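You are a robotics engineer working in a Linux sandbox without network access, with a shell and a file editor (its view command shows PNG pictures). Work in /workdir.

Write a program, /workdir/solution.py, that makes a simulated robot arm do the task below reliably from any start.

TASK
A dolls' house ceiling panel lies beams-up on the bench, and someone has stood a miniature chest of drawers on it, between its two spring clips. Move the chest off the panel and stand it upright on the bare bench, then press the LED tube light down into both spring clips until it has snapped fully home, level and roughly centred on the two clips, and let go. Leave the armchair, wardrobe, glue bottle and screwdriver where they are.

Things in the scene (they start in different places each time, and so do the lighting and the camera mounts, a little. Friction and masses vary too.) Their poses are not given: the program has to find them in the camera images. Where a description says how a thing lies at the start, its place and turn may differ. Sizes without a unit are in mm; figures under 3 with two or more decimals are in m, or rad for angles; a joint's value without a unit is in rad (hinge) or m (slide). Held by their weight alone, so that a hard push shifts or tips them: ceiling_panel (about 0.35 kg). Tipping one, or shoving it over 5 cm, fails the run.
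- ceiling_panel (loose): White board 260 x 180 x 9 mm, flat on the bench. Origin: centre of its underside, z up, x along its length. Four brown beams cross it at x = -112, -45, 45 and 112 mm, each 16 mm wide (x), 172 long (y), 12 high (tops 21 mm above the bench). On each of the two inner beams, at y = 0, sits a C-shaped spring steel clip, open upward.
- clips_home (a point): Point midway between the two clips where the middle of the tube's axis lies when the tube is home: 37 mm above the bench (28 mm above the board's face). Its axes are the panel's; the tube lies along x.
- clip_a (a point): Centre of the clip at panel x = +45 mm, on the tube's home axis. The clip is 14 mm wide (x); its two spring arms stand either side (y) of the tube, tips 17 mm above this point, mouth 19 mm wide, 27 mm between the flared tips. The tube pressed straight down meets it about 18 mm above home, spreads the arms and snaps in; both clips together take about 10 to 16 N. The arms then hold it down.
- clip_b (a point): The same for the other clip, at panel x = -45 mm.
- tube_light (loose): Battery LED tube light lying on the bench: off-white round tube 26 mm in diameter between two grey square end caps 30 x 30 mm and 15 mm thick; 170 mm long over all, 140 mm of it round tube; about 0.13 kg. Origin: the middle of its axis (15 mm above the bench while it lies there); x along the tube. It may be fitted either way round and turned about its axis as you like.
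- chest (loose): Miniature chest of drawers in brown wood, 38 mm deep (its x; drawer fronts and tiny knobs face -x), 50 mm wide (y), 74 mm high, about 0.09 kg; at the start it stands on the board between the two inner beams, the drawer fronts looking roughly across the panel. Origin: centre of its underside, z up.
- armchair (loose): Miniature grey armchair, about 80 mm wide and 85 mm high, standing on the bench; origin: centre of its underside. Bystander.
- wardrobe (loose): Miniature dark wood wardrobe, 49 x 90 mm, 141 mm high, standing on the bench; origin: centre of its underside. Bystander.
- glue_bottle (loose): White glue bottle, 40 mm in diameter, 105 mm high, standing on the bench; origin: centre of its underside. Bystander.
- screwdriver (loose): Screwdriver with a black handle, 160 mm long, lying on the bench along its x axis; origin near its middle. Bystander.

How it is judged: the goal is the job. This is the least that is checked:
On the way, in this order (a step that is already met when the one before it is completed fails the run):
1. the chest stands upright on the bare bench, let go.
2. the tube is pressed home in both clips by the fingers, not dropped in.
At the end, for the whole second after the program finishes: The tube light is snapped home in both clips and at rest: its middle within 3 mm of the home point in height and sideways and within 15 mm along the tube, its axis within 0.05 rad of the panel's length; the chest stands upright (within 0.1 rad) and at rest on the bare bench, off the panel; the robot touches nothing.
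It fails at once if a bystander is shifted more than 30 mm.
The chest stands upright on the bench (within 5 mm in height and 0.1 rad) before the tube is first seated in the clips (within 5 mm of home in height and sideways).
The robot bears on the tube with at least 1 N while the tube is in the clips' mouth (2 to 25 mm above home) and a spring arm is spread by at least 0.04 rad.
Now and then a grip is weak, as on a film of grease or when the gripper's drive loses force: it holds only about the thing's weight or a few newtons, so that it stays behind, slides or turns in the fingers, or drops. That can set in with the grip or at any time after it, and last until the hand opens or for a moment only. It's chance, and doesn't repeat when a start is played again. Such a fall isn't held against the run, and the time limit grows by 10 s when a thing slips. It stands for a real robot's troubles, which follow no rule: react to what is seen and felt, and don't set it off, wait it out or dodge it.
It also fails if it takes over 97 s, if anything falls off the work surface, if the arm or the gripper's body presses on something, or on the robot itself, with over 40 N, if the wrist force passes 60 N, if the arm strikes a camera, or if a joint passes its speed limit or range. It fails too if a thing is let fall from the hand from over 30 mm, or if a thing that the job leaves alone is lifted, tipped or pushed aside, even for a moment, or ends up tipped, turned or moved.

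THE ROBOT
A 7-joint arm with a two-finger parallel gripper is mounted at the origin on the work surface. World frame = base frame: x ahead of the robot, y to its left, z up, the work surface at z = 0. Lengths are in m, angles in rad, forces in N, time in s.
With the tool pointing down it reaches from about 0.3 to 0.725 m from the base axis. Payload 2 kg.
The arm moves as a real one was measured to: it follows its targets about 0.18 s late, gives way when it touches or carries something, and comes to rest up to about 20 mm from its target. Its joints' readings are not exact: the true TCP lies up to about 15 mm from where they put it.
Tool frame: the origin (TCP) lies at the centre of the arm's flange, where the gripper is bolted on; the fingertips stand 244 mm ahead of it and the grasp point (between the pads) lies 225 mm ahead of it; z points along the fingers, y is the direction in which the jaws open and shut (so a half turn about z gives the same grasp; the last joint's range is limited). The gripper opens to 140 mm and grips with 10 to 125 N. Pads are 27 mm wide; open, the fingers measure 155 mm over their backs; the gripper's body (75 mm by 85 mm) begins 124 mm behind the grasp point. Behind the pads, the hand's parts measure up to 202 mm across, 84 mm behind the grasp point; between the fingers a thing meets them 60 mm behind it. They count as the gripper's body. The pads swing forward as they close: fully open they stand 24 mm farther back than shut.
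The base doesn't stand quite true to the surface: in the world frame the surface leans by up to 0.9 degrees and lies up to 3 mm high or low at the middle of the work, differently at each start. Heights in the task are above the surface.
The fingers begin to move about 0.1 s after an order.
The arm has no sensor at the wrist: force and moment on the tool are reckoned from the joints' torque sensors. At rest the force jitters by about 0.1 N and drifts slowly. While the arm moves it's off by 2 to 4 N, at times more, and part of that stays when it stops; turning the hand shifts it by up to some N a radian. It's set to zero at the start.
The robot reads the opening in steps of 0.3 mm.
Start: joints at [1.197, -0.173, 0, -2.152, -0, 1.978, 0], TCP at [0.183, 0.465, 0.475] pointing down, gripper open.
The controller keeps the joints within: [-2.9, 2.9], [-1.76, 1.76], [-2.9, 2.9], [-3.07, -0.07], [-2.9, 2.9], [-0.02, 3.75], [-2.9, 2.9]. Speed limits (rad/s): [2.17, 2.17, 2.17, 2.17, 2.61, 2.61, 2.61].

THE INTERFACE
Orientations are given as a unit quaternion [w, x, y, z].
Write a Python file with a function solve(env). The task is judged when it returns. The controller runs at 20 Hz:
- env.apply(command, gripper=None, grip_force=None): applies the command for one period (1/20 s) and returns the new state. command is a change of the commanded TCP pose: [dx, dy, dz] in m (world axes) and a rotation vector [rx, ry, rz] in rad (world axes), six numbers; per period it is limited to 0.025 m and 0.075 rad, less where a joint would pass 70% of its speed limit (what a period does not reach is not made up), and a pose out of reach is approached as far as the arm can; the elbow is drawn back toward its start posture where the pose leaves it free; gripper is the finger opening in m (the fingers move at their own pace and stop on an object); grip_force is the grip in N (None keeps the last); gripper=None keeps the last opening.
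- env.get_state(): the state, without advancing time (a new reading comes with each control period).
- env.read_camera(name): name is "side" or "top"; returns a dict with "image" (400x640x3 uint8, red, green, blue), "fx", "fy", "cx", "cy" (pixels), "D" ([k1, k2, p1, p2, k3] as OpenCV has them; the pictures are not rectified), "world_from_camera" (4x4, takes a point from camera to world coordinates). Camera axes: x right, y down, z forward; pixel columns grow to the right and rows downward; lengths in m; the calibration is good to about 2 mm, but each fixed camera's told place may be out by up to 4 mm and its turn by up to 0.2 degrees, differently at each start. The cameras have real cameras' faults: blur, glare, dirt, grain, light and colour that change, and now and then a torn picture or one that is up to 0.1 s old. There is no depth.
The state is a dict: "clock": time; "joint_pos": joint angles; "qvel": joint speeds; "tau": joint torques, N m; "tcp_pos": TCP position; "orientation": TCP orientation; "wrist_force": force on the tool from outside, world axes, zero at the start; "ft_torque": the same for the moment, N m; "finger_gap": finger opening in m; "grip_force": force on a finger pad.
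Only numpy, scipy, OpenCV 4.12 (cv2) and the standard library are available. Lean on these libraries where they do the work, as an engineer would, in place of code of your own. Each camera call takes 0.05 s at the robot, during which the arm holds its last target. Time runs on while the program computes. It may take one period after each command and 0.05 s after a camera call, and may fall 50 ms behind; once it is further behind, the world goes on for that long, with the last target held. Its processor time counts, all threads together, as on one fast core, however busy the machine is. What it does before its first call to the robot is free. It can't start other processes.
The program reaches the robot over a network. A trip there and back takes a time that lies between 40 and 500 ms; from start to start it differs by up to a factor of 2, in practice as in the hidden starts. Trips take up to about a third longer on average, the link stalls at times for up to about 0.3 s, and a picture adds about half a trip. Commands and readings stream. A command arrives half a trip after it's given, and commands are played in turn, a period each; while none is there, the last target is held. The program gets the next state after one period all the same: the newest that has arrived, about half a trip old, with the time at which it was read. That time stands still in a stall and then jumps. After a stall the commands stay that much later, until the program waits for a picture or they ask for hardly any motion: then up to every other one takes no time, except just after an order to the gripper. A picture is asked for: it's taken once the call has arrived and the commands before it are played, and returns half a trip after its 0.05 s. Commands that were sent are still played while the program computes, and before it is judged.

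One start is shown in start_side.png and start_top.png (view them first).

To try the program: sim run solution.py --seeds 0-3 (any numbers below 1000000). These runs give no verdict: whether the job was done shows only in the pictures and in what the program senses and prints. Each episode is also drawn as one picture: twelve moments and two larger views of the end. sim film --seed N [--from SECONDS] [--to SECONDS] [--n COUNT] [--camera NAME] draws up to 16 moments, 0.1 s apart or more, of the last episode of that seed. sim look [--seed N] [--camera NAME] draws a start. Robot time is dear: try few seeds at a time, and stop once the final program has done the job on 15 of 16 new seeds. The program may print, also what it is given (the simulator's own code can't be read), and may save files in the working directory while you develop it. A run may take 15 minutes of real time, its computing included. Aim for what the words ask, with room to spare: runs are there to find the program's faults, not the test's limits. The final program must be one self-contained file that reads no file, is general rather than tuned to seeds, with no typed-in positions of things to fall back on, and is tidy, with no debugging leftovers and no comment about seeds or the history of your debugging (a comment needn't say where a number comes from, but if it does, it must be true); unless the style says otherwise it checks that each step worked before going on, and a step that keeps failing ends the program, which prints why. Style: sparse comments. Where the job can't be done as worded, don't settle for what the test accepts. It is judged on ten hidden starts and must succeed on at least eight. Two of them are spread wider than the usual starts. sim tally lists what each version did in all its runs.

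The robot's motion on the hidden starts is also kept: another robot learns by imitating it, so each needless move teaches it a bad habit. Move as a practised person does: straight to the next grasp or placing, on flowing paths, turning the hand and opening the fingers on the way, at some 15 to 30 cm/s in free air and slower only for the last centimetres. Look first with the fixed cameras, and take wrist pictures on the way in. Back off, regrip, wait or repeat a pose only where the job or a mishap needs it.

```bash
cd /workdir; ls -la; sim --help; nproc; python3 -V
```

View /workdir/start_side.png

View /workdir/start_top.png

```text
total 760
drwxr-xr-x  3 agent agent   4096 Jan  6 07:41 .
drwxr-xr-x 23 root  root    4096 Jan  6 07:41 ..
drwxr-xr-x  2 agent agent   4096 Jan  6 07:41 pics
-rw-r--r--  1 agent agent 475335 Jan  1  1970 start_side.png
-rw-r--r--  1 agent agent 286151 Jan  1  1970 start_top.png
usage: sim [-h] {run,look,film,tally} ...

positional arguments:
  {run,look,film,tally}

options:
  -h, --help            show this help message and exit
4
Python 3.13.15
```

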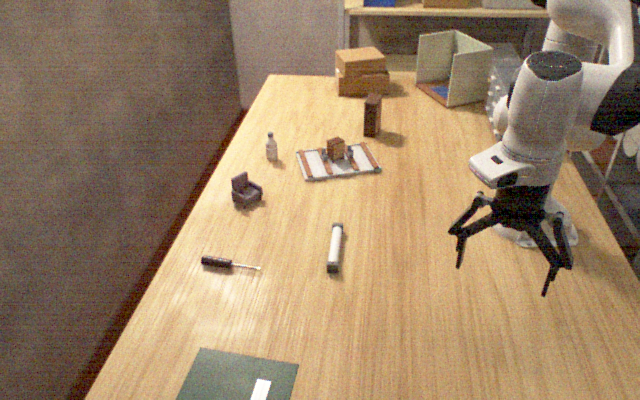

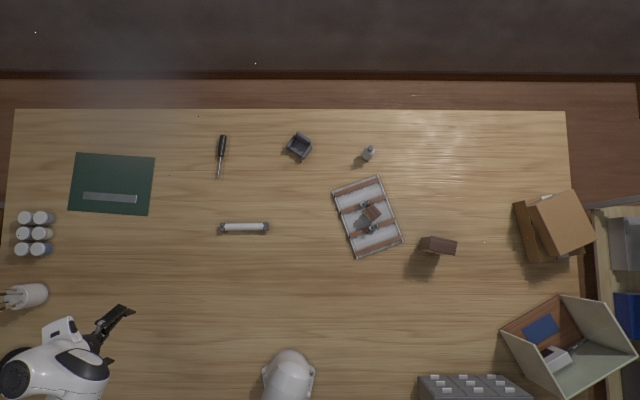

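```bash
cd /workdir; for c in run look film tally; do sim $c --help; done; ls pics; cat > probe.py <<'E'
import numpy as np, pickle, os, time
def solve(env):
    s=env.get_state(); print(s)
    out={'s':s}
    for n in ['top','side']:
        out[n]=[env.read_camera(n) for _ in range(3)]
        print({k:v for k,v in out[n][0].items() if k!='image'}, env.get_state()['clock'])
    i=0
    while os.path.exists(f'data/p{i}.pkl'): i+=1
    pickle.dump(out,open(f'data/p{i}.pkl','wb'))
    print(i)
E
mkdir -p data; sim run probe.py --seeds 0-0; ls data pics
```

```text
usage: sim run [-h] [--seeds SEEDS] [--film] program

positional arguments:
  program

options:
  -h, --help     show this help message and exit
  --seeds SEEDS
  --film
usage: sim look [-h] [--seed SEED] [--camera CAMERA]

options:
  -h, --help       show this help message and exit
  --seed SEED
  --camera CAMERA
usage: sim film [-h] [--seed SEED] [--from START] [--to STOP] [--n N]
                [--camera CAMERA]

options:
  -h, --help       show this help message and exit
  --seed SEED
  --from START
  --to STOP
  --n N
  --camera CAMERA
usage: sim tally [-h] [program]

positional arguments:
  program

options:
  -h, --help  show this help message and exit
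seed 0: ran (2.13 s)
  peaks (forces smoothed over 0.04 s; joint_speed as a share of its limit): {'wrist_N': 0.05, 'joint_speed': 0.0}
  printed:
    {'clock': 0.0, 'joint_pos': array([ 1.19699865e+00, -1.68223239e-01,  2.95846751e-06, -2.15215907e+00,
           -6.40648882e-08,  1.97838533e+00,  2.74739141e-06]), 'qvel': array([-0.00290373, -0.00112374, -0.00249385, -0.00010346,  0.00170022,
            0.00436112,  0.00011208]), 'tau': array([-8.84585793e-02, -2.67238828e+01, -2.97431136e-01,  2.44275134e+01,
            6.49745754e-01,  2.70069846e+00,  1.80735819e-02]), 'tcp_pos': array([0.18281156, 0.46607648, 0.47228751]), 'orientation': array([ 0.00156382,  0.8261788 ,  0.56340119, -0.0022927 ]), 'wrist_force': array([0., 0., 0.]), 'ft_torque': array([-0.00159525, -0.00103186, -0.0023995 ]), 'grip_force': 0.0, 'finger_gap': 0.14005800000000002}
    {'fx': 391.46, 'fy': 391.02, 'cx': 321.97, 'cy': 201.88, 'D': array([-0.05175,  0.06278,  0.00049,  0.00097, -0.02126]), 'world_from_camera': array([[-0.00591533, -0.99289612,  0.1188373 ,  0.42344081],
           [-0.9999592 ,  0.00668457,  0.00607555, -0.11943704],
           [-0.00682677, -0.11879651, -0.99289515,  1.41245743],
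           [ 0.        ,  0.        ,  0.        ,  1.        ]])} 0.375
    {'fx': 489.59, 'fy': 489.59, 'cx': 316.41, 'cy': 177.19, 'D': array([0., 0., 0., 0., 0.]), 'world_from_camera': array([[-0.98749044, -0.09970158,  0.1221566 ,  0.40512575],
           [-0.15698122,  0.548836  , -0.82105782,  1.11567574],
           [ 0.01481682, -0.82996304, -0.55762158,  0.88725353],
           [ 0.        ,  0.        ,  0.        ,  1.        ]])} 0.8
    0
1 run
data:
p0.pkl

pics:
```

```bash
cd /workdir; sed -i "s/; print(s)//; /print({k/d" probe.py; sim run probe.py --seeds 1-11 | grep -v peaks | tr '\n' ' '; ls data pics; cat > mont.py <<'E'
import pickle,cv2,numpy as np,sys
for cam in ['top','side']:
    ims=[pickle.load(open(f'data/p{i}.pkl','rb'))[cam][0]['image'] for i in range(12)]
    cv2.imwrite(f'm_{cam}.png',np.vstack([np.hstack(ims[r*3:r*3+3]) for r in range(4)])[...,::-1])
E
python3 mont.py
```

View /workdir/m_top.png

View /workdir/m_side.png

```text
seed 1: ran (2.1 s)   printed:     2 seed 2: ran (2.26 s)   printed:     4 seed 3: ran (2.12 s)   printed:     1 seed 4: ran (2.29 s)   printed:     3 seed 5: ran (2.43 s)   printed:     5 seed 6: ran (2.78 s)   printed:     8 seed 7: ran (2.3 s)   printed:     6 seed 8: ran (2.32 s)   printed:     7 seed 9: ran (2.23 s)   printed:     9 seed 10: ran (2.53 s)   printed:     11 seed 11: ran (2.14 s)   printed:     10 11 run data:
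p0.pkl
p1.pkl
p10.pkl
p11.pkl
p2.pkl
p3.pkl
p4.pkl
p5.pkl
p6.pkl
p7.pkl
p8.pkl
p9.pkl

pics:
```

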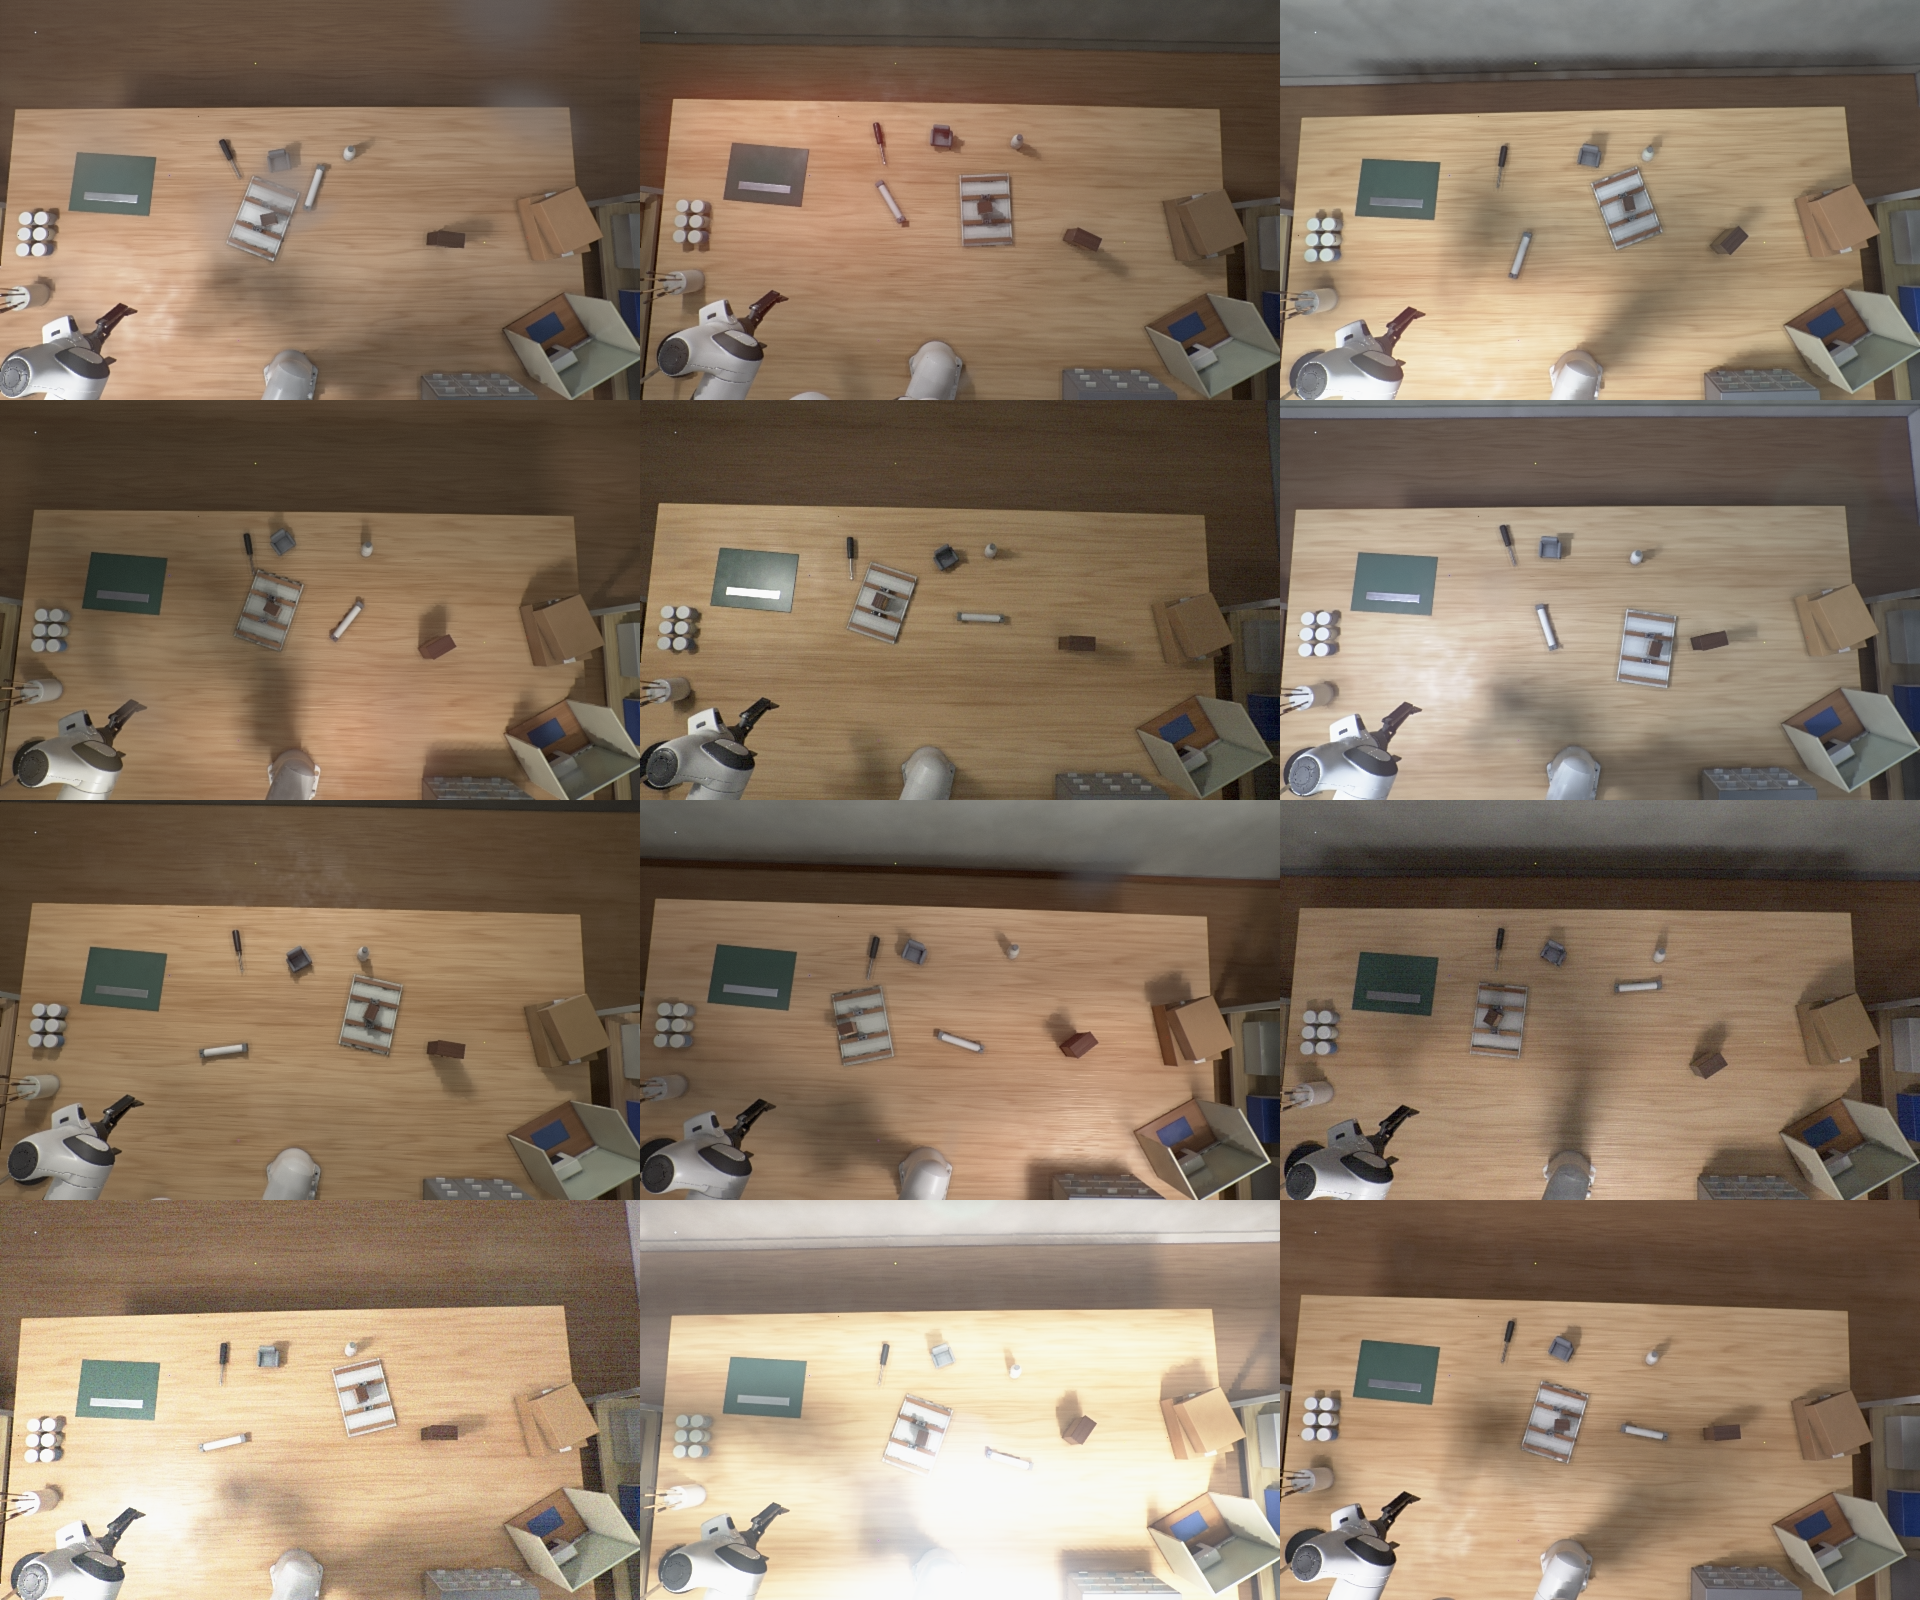

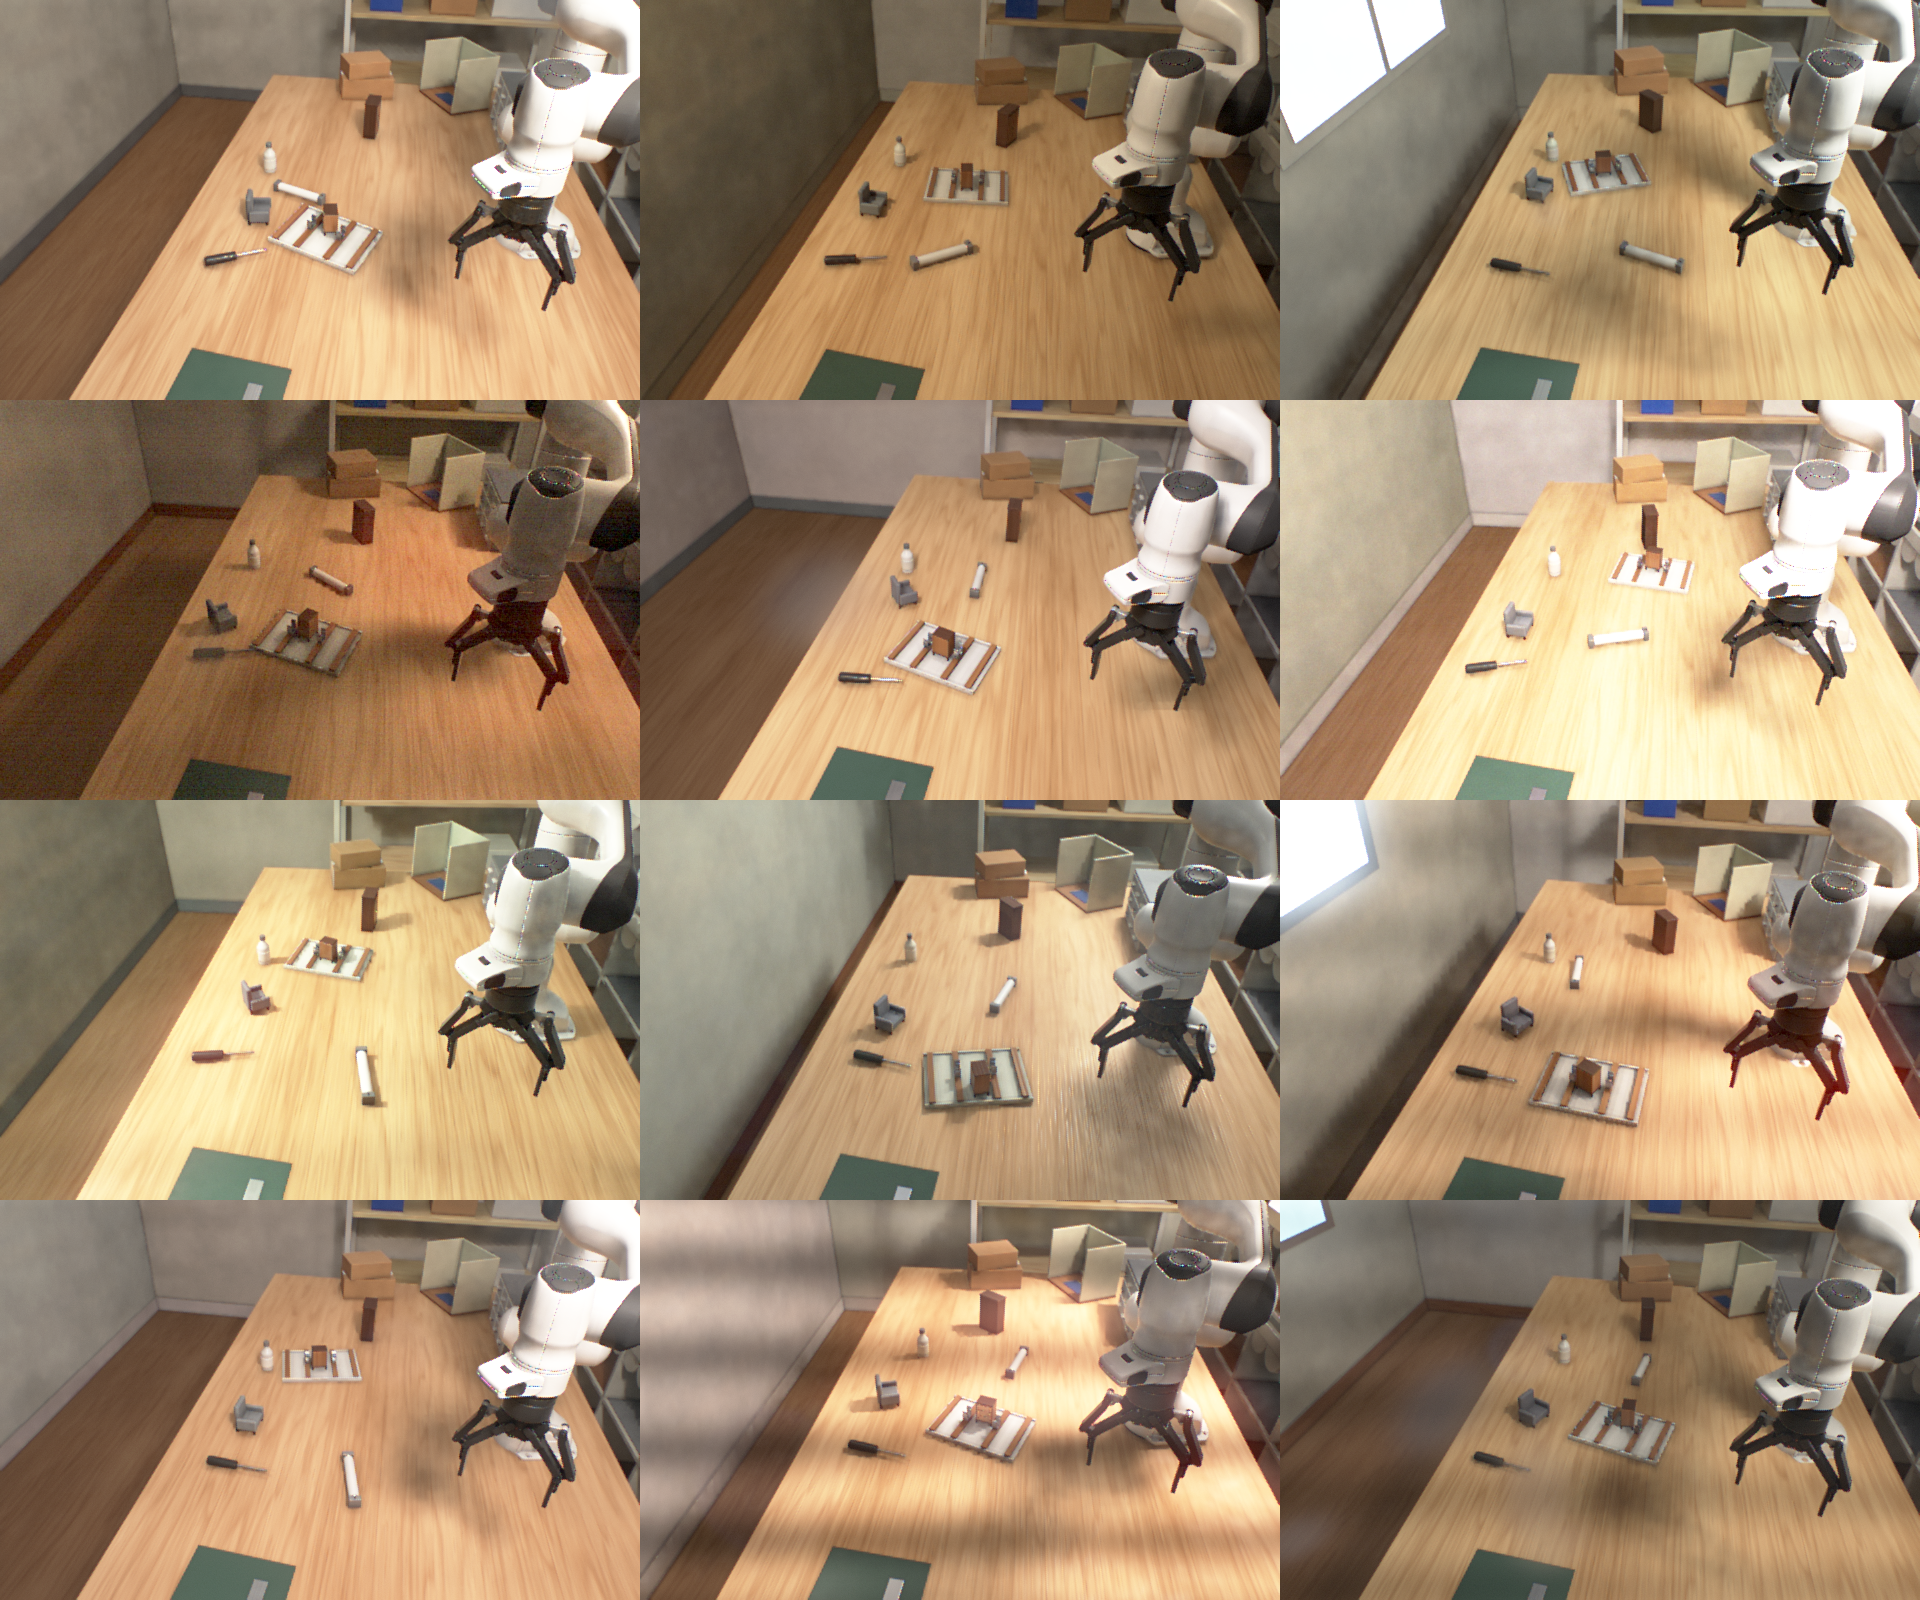

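```bash
cd /workdir; cat > z.py <<'E'
import pickle,cv2,numpy as np,sys
P={0:((263,218),(325,238)),4:((242,203),(302,255)),7:((222,224),(337,277)),6:((371,215),(328,158)),10:((278,233),(340,227)),2:((346,207),(326,173))}
t=[]
for i,(a,b) in P.items():
    d=pickle.load(open(f'data/p{i}.pkl','rb'))
    for cam,c in (('top',a),('side',b)):
        im=d[cam][0]['image'][c[1]-50:c[1]+50,c[0]-65:c[0]+65]
        t.append(cv2.resize(im,None,fx=4,fy=4,interpolation=cv2.INTER_CUBIC))
cv2.imwrite('z.png',np.vstack([np.hstack(t[r*4:r*4+4]) for r in range(3)])[...,::-1])
E
python3 z.py
```

View /workdir/z.png

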